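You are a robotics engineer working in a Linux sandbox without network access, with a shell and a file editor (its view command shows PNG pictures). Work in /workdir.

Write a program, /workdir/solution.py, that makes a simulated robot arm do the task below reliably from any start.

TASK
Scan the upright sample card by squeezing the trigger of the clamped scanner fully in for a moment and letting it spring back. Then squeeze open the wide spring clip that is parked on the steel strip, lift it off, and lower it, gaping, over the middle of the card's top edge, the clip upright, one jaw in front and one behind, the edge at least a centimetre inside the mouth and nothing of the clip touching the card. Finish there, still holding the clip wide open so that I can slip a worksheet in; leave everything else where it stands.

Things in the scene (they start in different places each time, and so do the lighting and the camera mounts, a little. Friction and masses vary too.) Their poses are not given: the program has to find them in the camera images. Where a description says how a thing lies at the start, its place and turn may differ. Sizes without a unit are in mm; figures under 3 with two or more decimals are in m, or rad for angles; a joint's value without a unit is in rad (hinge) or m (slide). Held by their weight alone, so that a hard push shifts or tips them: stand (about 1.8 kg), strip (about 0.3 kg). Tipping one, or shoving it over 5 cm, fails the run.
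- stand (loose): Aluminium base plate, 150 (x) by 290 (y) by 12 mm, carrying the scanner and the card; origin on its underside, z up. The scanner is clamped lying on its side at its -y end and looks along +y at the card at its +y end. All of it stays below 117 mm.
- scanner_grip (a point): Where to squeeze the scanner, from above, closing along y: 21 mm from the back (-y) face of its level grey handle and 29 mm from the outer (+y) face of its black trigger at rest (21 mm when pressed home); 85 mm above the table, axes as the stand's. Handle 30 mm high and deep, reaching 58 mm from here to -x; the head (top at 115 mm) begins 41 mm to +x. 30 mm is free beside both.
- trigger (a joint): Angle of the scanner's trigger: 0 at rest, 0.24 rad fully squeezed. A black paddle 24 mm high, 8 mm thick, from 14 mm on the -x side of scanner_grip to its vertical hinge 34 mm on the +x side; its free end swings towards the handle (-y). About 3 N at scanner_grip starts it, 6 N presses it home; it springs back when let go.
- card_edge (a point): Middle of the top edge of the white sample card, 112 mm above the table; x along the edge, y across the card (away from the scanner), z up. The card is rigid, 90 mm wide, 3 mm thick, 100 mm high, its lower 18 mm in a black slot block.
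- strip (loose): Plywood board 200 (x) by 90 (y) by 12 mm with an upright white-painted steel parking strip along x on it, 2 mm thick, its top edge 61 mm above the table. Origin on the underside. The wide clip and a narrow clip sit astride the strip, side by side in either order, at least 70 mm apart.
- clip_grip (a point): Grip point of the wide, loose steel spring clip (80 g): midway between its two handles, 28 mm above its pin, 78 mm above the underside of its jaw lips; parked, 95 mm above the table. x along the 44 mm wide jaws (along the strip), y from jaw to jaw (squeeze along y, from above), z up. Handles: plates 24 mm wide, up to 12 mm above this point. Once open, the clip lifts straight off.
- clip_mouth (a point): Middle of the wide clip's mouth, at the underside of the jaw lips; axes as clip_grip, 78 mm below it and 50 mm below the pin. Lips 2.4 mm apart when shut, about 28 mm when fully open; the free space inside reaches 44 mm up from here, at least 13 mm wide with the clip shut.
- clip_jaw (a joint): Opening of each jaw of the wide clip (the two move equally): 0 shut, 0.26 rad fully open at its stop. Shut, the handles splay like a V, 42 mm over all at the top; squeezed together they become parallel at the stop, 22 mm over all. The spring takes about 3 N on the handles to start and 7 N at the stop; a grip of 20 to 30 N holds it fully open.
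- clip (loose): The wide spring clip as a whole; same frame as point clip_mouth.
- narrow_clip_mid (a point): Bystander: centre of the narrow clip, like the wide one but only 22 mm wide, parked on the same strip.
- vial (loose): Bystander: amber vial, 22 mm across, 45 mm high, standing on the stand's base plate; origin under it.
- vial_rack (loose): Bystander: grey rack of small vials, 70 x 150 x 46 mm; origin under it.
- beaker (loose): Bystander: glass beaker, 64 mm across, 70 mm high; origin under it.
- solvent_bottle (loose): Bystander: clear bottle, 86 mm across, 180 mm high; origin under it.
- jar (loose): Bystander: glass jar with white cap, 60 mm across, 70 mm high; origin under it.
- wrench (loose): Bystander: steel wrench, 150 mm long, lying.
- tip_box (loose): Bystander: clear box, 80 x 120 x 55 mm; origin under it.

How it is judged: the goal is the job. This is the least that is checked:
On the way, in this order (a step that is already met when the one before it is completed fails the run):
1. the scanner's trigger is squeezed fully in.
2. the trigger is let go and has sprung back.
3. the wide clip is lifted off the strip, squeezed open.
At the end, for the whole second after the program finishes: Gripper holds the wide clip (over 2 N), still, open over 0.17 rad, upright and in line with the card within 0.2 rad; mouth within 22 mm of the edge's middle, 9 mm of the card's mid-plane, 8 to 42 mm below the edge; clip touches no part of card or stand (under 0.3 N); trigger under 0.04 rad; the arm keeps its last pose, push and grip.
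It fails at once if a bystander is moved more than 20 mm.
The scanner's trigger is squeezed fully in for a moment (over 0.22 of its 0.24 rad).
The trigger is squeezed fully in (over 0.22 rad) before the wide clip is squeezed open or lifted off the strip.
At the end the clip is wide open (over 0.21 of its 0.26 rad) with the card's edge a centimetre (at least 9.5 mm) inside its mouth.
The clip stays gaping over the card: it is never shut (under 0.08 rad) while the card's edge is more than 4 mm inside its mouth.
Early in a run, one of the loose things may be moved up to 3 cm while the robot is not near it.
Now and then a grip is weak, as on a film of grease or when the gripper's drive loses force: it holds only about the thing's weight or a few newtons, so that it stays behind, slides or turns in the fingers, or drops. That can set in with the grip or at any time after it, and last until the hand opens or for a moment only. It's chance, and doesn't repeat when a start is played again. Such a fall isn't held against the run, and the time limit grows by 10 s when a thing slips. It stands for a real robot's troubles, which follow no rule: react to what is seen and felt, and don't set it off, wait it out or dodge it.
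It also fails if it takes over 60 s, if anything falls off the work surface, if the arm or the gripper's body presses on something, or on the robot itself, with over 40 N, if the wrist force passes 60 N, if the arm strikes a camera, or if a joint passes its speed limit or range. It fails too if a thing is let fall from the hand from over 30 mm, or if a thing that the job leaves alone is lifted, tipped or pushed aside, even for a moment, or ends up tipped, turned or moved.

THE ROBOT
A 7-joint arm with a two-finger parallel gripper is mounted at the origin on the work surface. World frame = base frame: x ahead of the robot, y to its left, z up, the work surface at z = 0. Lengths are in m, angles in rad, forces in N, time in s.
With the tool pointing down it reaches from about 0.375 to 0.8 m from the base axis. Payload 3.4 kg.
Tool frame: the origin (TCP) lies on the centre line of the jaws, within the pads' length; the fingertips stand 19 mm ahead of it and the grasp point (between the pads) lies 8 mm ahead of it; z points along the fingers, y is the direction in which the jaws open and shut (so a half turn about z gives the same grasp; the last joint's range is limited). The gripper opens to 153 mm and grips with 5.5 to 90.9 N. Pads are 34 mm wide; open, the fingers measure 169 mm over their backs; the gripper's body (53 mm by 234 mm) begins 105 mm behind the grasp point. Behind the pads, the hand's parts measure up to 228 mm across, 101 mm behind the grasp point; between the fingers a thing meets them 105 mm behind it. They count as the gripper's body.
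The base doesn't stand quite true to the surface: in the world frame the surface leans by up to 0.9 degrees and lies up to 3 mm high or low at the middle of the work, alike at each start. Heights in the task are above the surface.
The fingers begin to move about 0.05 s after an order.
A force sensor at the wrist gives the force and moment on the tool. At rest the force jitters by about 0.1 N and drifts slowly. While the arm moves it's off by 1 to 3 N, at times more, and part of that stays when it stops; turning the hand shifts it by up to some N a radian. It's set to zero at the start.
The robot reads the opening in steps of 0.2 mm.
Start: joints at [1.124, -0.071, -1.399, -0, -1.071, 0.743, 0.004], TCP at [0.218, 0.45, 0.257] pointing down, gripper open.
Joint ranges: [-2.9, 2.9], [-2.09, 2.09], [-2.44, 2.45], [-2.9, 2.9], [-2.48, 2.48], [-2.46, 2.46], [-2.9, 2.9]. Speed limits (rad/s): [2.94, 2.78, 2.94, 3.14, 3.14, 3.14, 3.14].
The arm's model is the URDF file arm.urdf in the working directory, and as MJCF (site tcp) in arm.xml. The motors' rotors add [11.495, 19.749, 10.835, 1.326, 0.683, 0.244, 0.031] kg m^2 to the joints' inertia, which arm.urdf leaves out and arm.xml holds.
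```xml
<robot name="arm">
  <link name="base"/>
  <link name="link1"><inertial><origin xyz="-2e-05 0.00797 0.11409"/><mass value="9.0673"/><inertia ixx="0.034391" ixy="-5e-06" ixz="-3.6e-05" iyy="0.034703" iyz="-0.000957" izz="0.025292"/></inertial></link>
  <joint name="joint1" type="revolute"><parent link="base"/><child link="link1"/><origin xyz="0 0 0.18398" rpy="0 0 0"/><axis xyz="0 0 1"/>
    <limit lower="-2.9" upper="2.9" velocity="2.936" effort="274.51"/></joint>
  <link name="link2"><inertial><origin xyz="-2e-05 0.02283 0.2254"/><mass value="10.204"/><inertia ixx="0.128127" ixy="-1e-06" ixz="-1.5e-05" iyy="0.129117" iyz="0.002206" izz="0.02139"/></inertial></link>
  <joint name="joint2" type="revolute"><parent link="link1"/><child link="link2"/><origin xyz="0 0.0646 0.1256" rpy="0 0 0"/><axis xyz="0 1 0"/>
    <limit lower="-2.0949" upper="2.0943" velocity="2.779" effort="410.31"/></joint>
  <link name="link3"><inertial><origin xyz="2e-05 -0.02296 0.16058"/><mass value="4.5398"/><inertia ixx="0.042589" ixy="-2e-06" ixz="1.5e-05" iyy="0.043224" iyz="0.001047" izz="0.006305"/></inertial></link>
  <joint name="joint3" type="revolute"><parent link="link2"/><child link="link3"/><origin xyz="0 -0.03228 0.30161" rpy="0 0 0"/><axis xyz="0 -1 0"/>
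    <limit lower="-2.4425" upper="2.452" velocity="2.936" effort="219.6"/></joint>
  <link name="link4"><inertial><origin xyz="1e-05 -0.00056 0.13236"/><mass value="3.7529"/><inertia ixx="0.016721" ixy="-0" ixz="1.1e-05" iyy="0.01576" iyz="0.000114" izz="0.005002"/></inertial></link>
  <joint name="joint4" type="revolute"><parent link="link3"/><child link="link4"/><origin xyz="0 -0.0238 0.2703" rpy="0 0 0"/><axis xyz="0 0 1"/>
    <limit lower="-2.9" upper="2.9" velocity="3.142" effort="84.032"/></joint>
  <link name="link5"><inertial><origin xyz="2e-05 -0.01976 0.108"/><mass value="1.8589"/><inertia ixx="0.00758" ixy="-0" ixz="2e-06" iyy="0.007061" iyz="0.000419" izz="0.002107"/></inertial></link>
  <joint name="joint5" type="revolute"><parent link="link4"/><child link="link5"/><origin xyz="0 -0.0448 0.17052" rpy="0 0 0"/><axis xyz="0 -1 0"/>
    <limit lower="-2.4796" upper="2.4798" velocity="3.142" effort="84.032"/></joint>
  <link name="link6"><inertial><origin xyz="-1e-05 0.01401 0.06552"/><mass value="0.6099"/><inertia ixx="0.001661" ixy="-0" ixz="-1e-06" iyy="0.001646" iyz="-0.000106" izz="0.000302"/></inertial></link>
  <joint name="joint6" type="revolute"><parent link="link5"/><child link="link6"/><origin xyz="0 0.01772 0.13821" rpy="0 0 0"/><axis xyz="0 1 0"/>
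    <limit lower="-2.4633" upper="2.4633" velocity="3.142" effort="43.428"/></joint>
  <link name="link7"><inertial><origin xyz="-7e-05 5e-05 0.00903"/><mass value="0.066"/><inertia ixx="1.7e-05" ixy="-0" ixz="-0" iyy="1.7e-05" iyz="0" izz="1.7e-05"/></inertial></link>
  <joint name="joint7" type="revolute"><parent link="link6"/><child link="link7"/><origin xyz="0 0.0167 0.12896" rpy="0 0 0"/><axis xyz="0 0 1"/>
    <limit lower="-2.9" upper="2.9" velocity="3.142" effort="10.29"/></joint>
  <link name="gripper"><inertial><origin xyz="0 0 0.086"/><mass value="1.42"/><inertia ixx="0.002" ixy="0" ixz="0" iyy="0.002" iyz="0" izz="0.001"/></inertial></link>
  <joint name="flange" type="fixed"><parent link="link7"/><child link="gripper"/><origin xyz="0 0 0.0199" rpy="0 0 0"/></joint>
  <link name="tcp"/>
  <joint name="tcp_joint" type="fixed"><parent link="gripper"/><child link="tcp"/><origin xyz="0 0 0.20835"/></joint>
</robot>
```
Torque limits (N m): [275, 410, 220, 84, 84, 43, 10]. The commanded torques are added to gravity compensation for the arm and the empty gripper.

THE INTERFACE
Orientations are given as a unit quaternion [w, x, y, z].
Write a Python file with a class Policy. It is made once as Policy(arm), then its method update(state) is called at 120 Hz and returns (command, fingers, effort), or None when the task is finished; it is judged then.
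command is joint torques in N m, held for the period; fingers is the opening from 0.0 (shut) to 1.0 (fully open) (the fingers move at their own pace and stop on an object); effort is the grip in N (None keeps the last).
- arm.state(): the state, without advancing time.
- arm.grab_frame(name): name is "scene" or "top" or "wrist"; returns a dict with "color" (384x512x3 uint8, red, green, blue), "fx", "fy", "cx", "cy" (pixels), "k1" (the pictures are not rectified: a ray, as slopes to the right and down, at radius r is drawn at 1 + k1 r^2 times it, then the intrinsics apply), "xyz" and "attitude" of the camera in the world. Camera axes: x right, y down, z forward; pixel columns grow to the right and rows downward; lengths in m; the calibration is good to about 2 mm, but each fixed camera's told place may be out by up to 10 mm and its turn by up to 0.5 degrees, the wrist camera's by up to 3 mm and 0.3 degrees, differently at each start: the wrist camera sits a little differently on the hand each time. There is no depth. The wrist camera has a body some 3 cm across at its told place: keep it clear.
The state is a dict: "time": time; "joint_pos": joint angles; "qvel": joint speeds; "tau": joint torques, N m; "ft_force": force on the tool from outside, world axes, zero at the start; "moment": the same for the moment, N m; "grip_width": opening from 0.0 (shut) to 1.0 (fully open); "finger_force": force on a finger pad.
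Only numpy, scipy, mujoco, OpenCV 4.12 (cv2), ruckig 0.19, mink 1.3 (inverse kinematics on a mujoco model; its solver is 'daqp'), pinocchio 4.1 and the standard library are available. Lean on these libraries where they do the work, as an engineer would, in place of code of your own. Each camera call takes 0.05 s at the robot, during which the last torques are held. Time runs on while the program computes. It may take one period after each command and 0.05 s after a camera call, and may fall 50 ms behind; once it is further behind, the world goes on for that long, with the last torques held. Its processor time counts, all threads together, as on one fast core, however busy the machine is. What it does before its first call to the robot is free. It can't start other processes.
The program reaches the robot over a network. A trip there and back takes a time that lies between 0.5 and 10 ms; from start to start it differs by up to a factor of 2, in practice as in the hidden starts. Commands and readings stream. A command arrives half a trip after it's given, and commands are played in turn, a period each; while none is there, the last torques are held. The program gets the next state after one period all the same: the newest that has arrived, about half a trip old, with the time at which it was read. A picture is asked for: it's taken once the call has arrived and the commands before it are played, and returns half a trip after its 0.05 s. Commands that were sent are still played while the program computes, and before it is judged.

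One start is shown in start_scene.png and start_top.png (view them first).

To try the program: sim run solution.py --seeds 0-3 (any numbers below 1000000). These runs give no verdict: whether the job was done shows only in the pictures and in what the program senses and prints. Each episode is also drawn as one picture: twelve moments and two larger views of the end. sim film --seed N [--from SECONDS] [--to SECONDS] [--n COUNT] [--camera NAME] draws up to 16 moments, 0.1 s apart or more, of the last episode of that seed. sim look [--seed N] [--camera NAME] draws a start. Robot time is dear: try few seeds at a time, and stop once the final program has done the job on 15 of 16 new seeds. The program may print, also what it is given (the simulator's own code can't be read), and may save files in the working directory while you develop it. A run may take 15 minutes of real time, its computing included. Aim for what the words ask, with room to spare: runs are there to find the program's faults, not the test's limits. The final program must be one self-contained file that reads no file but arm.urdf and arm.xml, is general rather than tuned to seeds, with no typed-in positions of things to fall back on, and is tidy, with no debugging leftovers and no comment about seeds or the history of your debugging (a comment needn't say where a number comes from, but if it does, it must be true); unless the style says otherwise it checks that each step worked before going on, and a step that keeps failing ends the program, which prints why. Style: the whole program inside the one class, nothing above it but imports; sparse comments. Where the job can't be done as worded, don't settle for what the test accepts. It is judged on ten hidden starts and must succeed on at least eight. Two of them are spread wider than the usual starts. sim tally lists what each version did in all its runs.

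```bash
cd /workdir; ls -la; cat arm.xml; sim --help; nproc
```

View /workdir/start_scene.png

View /workdir/start_top.png

```text
total 552
drwxr-xr-x  3 agent agent   4096 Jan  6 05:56 .
drwxr-xr-x 23 root  root    4096 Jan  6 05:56 ..
-rw-r--r--  1 agent agent   3488 Jan  1  1970 arm.urdf
-rw-r--r--  1 agent agent   2423 Jan  1  1970 arm.xml
drwxr-xr-x  2 agent agent   4096 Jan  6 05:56 pics
-rw-r--r--  1 agent agent 285077 Jan  1  1970 start_scene.png
-rw-r--r--  1 agent agent 254453 Jan  1  1970 start_top.png
<mujoco model="arm">
  <compiler angle="radian" eulerseq="XYZ"/>
  <worldbody>
    <body name="link1" pos="0 0 0.18398" euler="0 0 0">
      <joint name="joint1" axis="0 0 1" range="-2.9 2.9" armature="11.5"/>
      <inertial pos="-2e-05 0.00797 0.11409" mass="9.0673" fullinertia="0.034391 0.034703 0.025292 -5e-06 -3.6e-05 -0.000957"/>
      <body name="link2" pos="0 0.0646 0.1256" euler="0 0 0">
        <joint name="joint2" axis="0 1 0" range="-2.0949 2.0943" armature="19.7"/>
        <inertial pos="-2e-05 0.02283 0.2254" mass="10.204" fullinertia="0.128127 0.129117 0.02139 -1e-06 -1.5e-05 0.002206"/>
        <body name="link3" pos="0 -0.03228 0.30161" euler="0 0 0">
          <joint name="joint3" axis="0 -1 0" range="-2.4425 2.452" armature="10.8"/>
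          <inertial pos="2e-05 -0.02296 0.16058" mass="4.5398" fullinertia="0.042589 0.043224 0.006305 -2e-06 1.5e-05 0.001047"/>
          <body name="link4" pos="0 -0.0238 0.2703" euler="0 0 0">
            <joint name="joint4" axis="0 0 1" range="-2.9 2.9" armature="1.33"/>
            <inertial pos="1e-05 -0.00056 0.13236" mass="3.7529" fullinertia="0.016721 0.01576 0.005002 -0 1.1e-05 0.000114"/>
            <body name="link5" pos="0 -0.0448 0.17052" euler="0 0 0">
              <joint name="joint5" axis="0 -1 0" range="-2.4796 2.4798" armature="0.683"/>
              <inertial pos="2e-05 -0.01976 0.108" mass="1.8589" fullinertia="0.00758 0.007061 0.002107 -0 2e-06 0.000419"/>
              <body name="link6" pos="0 0.01772 0.13821" euler="0 0 0">
                <joint name="joint6" axis="0 1 0" range="-2.4633 2.4633" armature="0.244"/>
                <inertial pos="-1e-05 0.01401 0.06552" mass="0.6099" fullinertia="0.001661 0.001646 0.000302 -0 -1e-06 -0.000106"/>
                <body name="link7" pos="0 0.0167 0.12896" euler="0 0 0">
                  <joint name="joint7" axis="0 0 1" range="-2.9 2.9" armature="0.0309"/>
                  <inertial pos="-7e-05 5e-05 0.00903" mass="0.066" fullinertia="1.7e-05 1.7e-05 1.7e-05 -0 -0 0"/>
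                  <body name="gripper" pos="0 0 0.0199" euler="0 0 0">
                    <inertial pos="0 0 0.086" mass="1.42" diaginertia="0.002 0.002 0.001"/>
                    <site name="tcp" pos="0 0 0.20835"/>
                  </body>
                </body>
              </body>
            </body>
          </body>
        </body>
      </body>
    </body>
  </worldbody>
</mujoco>usage: sim [-h] {run,look,film,tally} ...

positional arguments:
  {run,look,film,tally}

options:
  -h, --help            show this help message and exit
4
```

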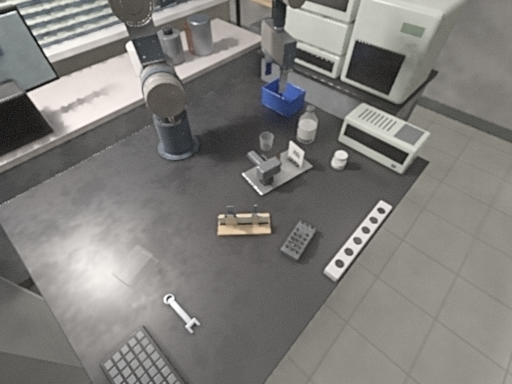

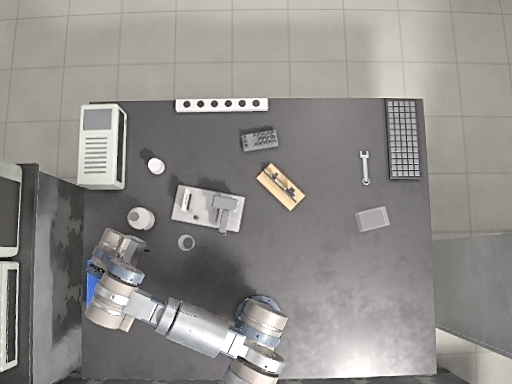

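```bash
cd /workdir; for c in run look film tally; do sim $c --help; done; ls pics; python -c "import sys;print(sys.version)"; pip list 2>/dev/null; sim tally
```

```text
usage: sim run [-h] [--seeds SEEDS] [--film] program

positional arguments:
  program

options:
  -h, --help     show this help message and exit
  --seeds SEEDS
  --film
usage: sim look [-h] [--seed SEED] [--camera CAMERA]

options:
  -h, --help       show this help message and exit
  --seed SEED
  --camera CAMERA
usage: sim film [-h] [--seed SEED] [--from START] [--to STOP] [--n N]
                [--camera CAMERA]

options:
  -h, --help       show this help message and exit
  --seed SEED
  --from START
  --to STOP
  --n N
  --camera CAMERA
usage: sim tally [-h] [program]

positional arguments:
  program

options:
  -h, --help  show this help message and exit
3.13.15 (main, Aug  5 2026, 12:25:43) [GCC 15.3.0]
no runs yet
```

```bash
cd /workdir; for s in 0 1 2 3 4 5; do sim look --seed $s --camera top; done; sim look --seed 0 --camera wrist; sim look --seed 0; ls -la pics
```

```text
picture: /workdir/pics/look_1.png
picture: /workdir/pics/look_2.png
picture: /workdir/pics/look_3.png
picture: /workdir/pics/look_4.png
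picture: /workdir/pics/look_5.png
picture: /workdir/pics/look_6.png
picture: /workdir/pics/look_7.png
picture: /workdir/pics/look_8.png
total 2020
drwxr-xr-x 2 agent agent   4096 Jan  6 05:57 .
drwxr-xr-x 3 agent agent   4096 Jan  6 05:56 ..
-rw-r--r-- 1 agent agent 244860 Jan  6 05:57 look_1.png
-rw-r--r-- 1 agent agent 256552 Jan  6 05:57 look_2.png
-rw-r--r-- 1 agent agent 260111 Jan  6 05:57 look_3.png
-rw-r--r-- 1 agent agent 248971 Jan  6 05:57 look_4.png
-rw-r--r-- 1 agent agent 254643 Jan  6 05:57 look_5.png
-rw-r--r-- 1 agent agent 259224 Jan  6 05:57 look_6.png
-rw-r--r-- 1 agent agent 238436 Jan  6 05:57 look_7.png
-rw-r--r-- 1 agent agent 279046 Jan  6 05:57 look_8.png
```

```bash
cd /workdir; python -c "
import cv2,numpy as np
im=[cv2.imread(f'pics/look_{i}.png') for i in range(1,9)]
print(im[0].shape)
cv2.imwrite('m.png',np.vstack([np.hstack(im[:3]),np.hstack(im[3:6]),np.hstack(im[6:]+[im[0]*0])]))"
```

View /workdir/m.png

```text
(384, 512, 3)
```

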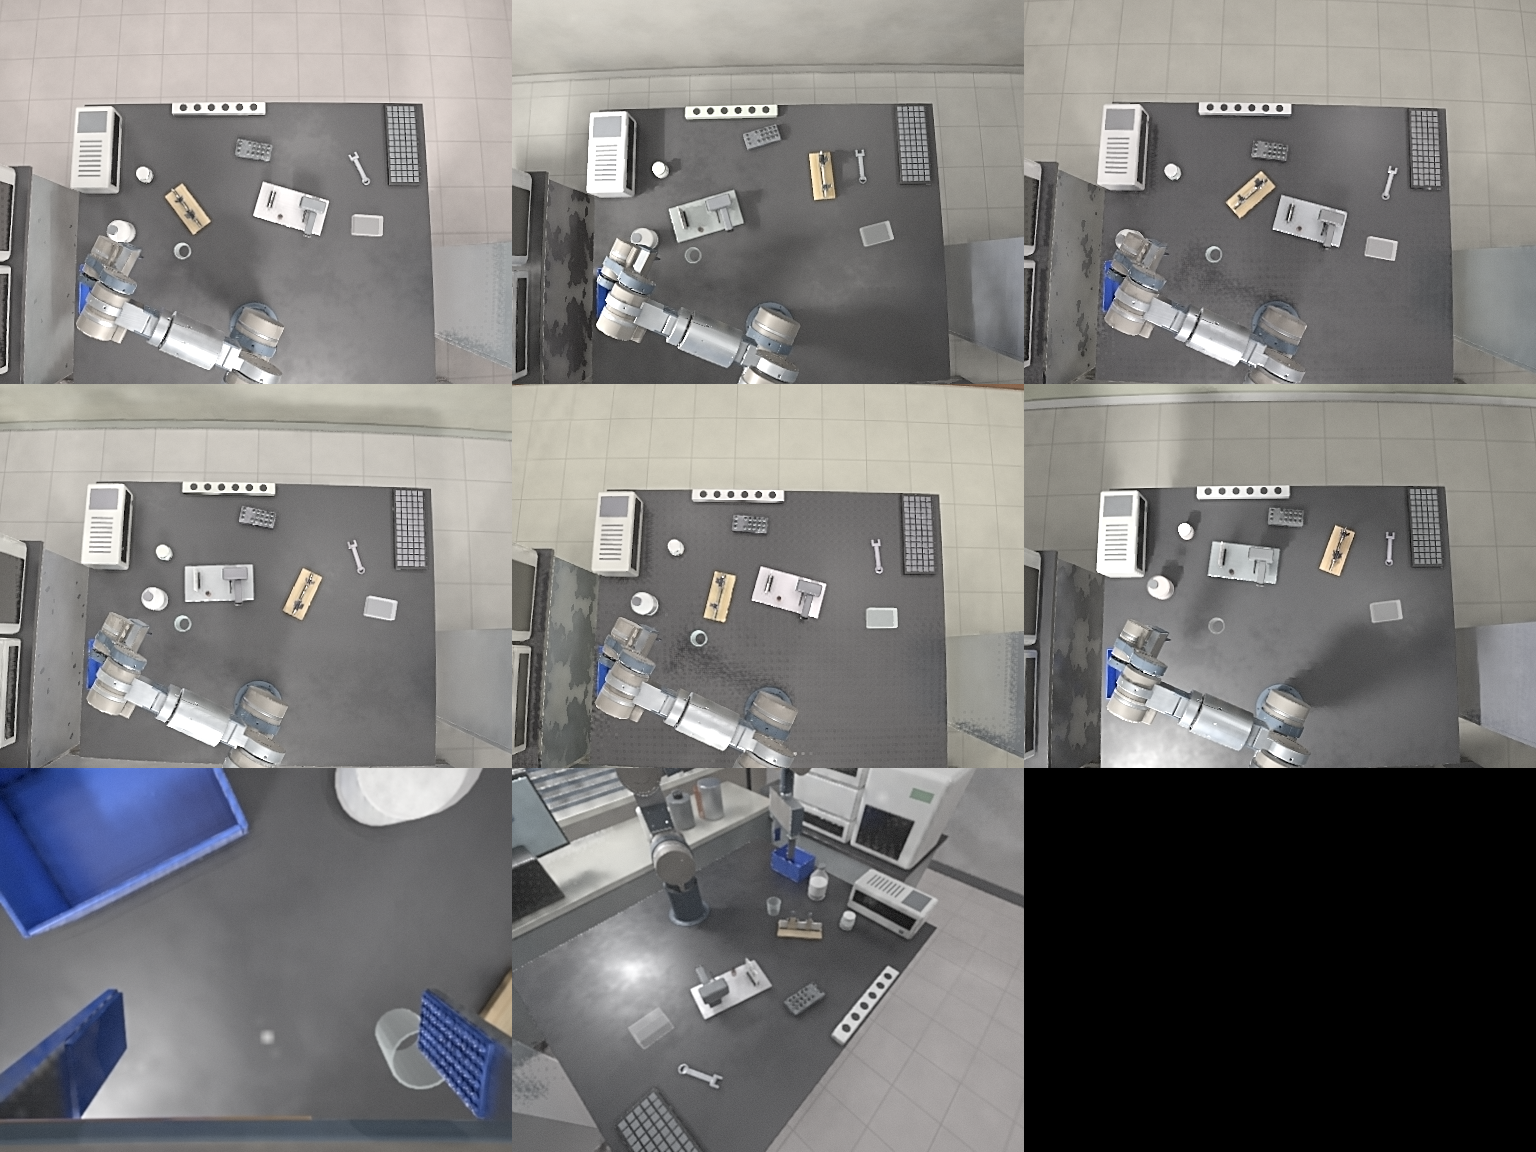

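```bash
cd /workdir; mkdir -p dev data; cat > dev/probe.py <<'E'
import numpy as np, pickle, os
class Policy:
    def __init__(s, arm):
        s.arm=arm; print(os.getcwd(), __file__ if '__file__' in globals() else None)
        st=arm.state(); print(st); s.q0=np.array(st['joint_pos']); s.n=0
    def update(s, st):
        s.n+=1
        if s.n==3:
            d={}
            for c in ('top','scene','wrist'):
                f=s.arm.grab_frame(c); d[c]=f
                print(c,{k:v for k,v in f.items() if k!='color'})
            pickle.dump((d,st),open('data/probe.pkl','wb'))
        if s.n<12: print(st['time'],st['joint_pos'],st['tau'])
        if s.n>12: return None
        return np.zeros(7),1.0,20
E
sim run dev/probe.py --seeds 0; ls data pics
```

```text
seed 0: ran (1.56 s)
  peaks (forces smoothed over 0.04 s; joint_speed as a share of its limit): {'wrist_N': 0.05, 'joint_speed': 0.0}
  printed:
    /workdir /workdir/dev/probe.py
    {'time': 0.0, 'joint_pos': array([ 1.12368056e+00, -7.04961576e-02, -1.39947641e+00,  9.16555976e-05,
           -1.07124202e+00,  7.42712775e-01,  3.74662769e-03]), 'qvel': array([-6.20628932e-04, -2.57272429e-04, -5.12279594e-04, -2.10787639e-05,
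            2.92527168e-04,  9.50458591e-04,  9.37214283e-05]), 'tau': array([-4.89860745e-01, -3.72591359e+01,  4.12735109e+01, -1.48885048e+00,
            3.24171292e+00,  3.09892022e-02,  6.79065476e-02]), 'ft_force': array([0., 0., 0.]), 'moment': array([-0.00302872, -0.00195909, -0.00455567]), 'finger_force': 0.0, 'grip_width': 1.000209287115762}
    0.0 [ 1.12368056e+00 -7.04961576e-02 -1.39947641e+00  9.16555976e-05
     -1.07124202e+00  7.42712775e-01  3.74662769e-03] [-4.89860745e-01 -3.72591359e+01  4.12735109e+01 -1.48885048e+00
      3.24171292e+00  3.09892022e-02  6.79065476e-02]
    0.0083 [ 1.12374279e+00 -7.04747379e-02 -1.39948288e+00  9.66700459e-05
     -1.07121188e+00  7.42803087e-01  3.71014663e-03] [-4.08976451e-01 -3.71771327e+01  4.12135782e+01 -1.48535869e+00
      3.30070372e+00 -6.48633745e-03  1.42388781e-01]
    top {'fx': 450.78728903043805, 'fy': 450.78728903043805, 'cx': 256.74452548875786, 'cy': 192.11329997350646, 'k1': -0.11621490742830634, 'xyz': array([ 0.304215  , -0.02128941,  1.8810295 ]), 'attitude': array([ 0.04922714, -0.70176795,  0.70925042, -0.04541223])}
    scene {'fx': 269.4929659756056, 'fy': 269.4929659756056, 'cx': 255.1464467515366, 'cy': 192.41576899787862, 'k1': 0.007882458814562369, 'xyz': array([ 0.97744799, -0.47899832,  0.93909578]), 'attitude': array([-0.30101974,  0.88091097,  0.34539207, -0.11868994])}
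    wrist {'fx': 420.14658876133814, 'fy': 420.14658876133814, 'cx': 255.40113755793556, 'cy': 195.0974263839055, 'k1': 0.039043761992367226, 'xyz': array([0.24814134, 0.5260832 , 0.44525927]), 'attitude': array([ 0.12374378,  0.96687703, -0.22132614, -0.02917249])}
    0.0167 [ 1.12373458e+00 -7.04568248e-02 -1.39955614e+00  8.37646382e-05
     -1.07122829e+00  7.42746096e-01  3.64100908e-03] [-3.78523312e-01 -3.71221033e+01  4.12353418e+01 -1.40211139e+00
      3.27119871e+00 -1.16380155e-01 -1.82882459e-02]
    0.1833 [ 1.12372488e+00 -7.05139388e-02 -1.39949919e+00  1.12607509e-04
     -1.07123444e+00  7.42804112e-01  3.73152862e-03] [-4.78790151e-01 -3.71808340e+01  4.12860375e+01 -1.53520060e+00
      3.27247013e+00 -2.83729970e-02 -6.10427790e-03]
    0.1917 [ 1.12372508e+00 -7.04996814e-02 -1.39952219e+00  5.66842777e-05
     -1.07125548e+00  7.42748709e-01  3.63821325e-03] [-4.15181775e-01 -3.72317397e+01  4.11829253e+01 -1.52182122e+00
      3.13097662e+00 -2.40260283e-02  4.28657820e-02]
    0.2 [ 1.12368052e+00 -7.04924637e-02 -1.39948871e+00  8.74991634e-05
     -1.07123384e+00  7.42720729e-01  3.72526180e-03] [ -0.43526208 -37.09343283  41.16687887  -1.58899147   3.20903338
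       0.06304324   0.08913145]
    0.2083 [ 1.12370487e+00 -7.04478304e-02 -1.39952944e+00  1.03110423e-04
     -1.07123477e+00  7.42767825e-01  3.70556066e-03] [-3.88775726e-01 -3.71216296e+01  4.11817004e+01 -1.51990488e+00
      3.18429820e+00 -3.25496956e-02  3.72719698e-02]
    0.2167 [ 1.12368914e+00 -7.04711662e-02 -1.39953277e+00  8.66395067e-05
     -1.07125627e+00  7.42795526e-01  3.65765139e-03] [ -0.4543045  -37.26257488  41.26712641  -1.44631112   3.23453551
      -0.04402154   0.04891108]
    0.225 [ 1.12372017e+00 -7.05111931e-02 -1.39955057e+00  1.05181641e-04
     -1.07123618e+00  7.42777699e-01  3.71077040e-03] [ -0.48736466 -37.19318371  41.19166263  -1.39386345   3.19574878
       0.05798068  -0.07906646]
    0.2333 [ 1.12373126e+00 -7.04451041e-02 -1.39958346e+00  9.08988326e-05
     -1.07120498e+00  7.42770965e-01  3.69308611e-03] [-4.73103191e-01 -3.71600508e+01  4.12924282e+01 -1.42426263e+00
      3.24112343e+00  2.21400135e-02  1.51056911e-01]
    0.2417 [ 1.12371396e+00 -7.04547840e-02 -1.39951109e+00  4.85020502e-05
     -1.07123267e+00  7.42830588e-01  3.69925075e-03] [-3.14340497e-01 -3.71525432e+01  4.11758582e+01 -1.52707953e+00
      3.25038783e+00 -6.95229467e-02  1.17826894e-02]
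seed 0 drawn, picture: /workdir/pics/film_1_0.png
1 run
data:
probe.pkl

pics:
film_1_0.png
look_1.png
look_2.png
look_3.png
look_4.png
look_5.png
look_6.png
look_7.png
look_8.png
```

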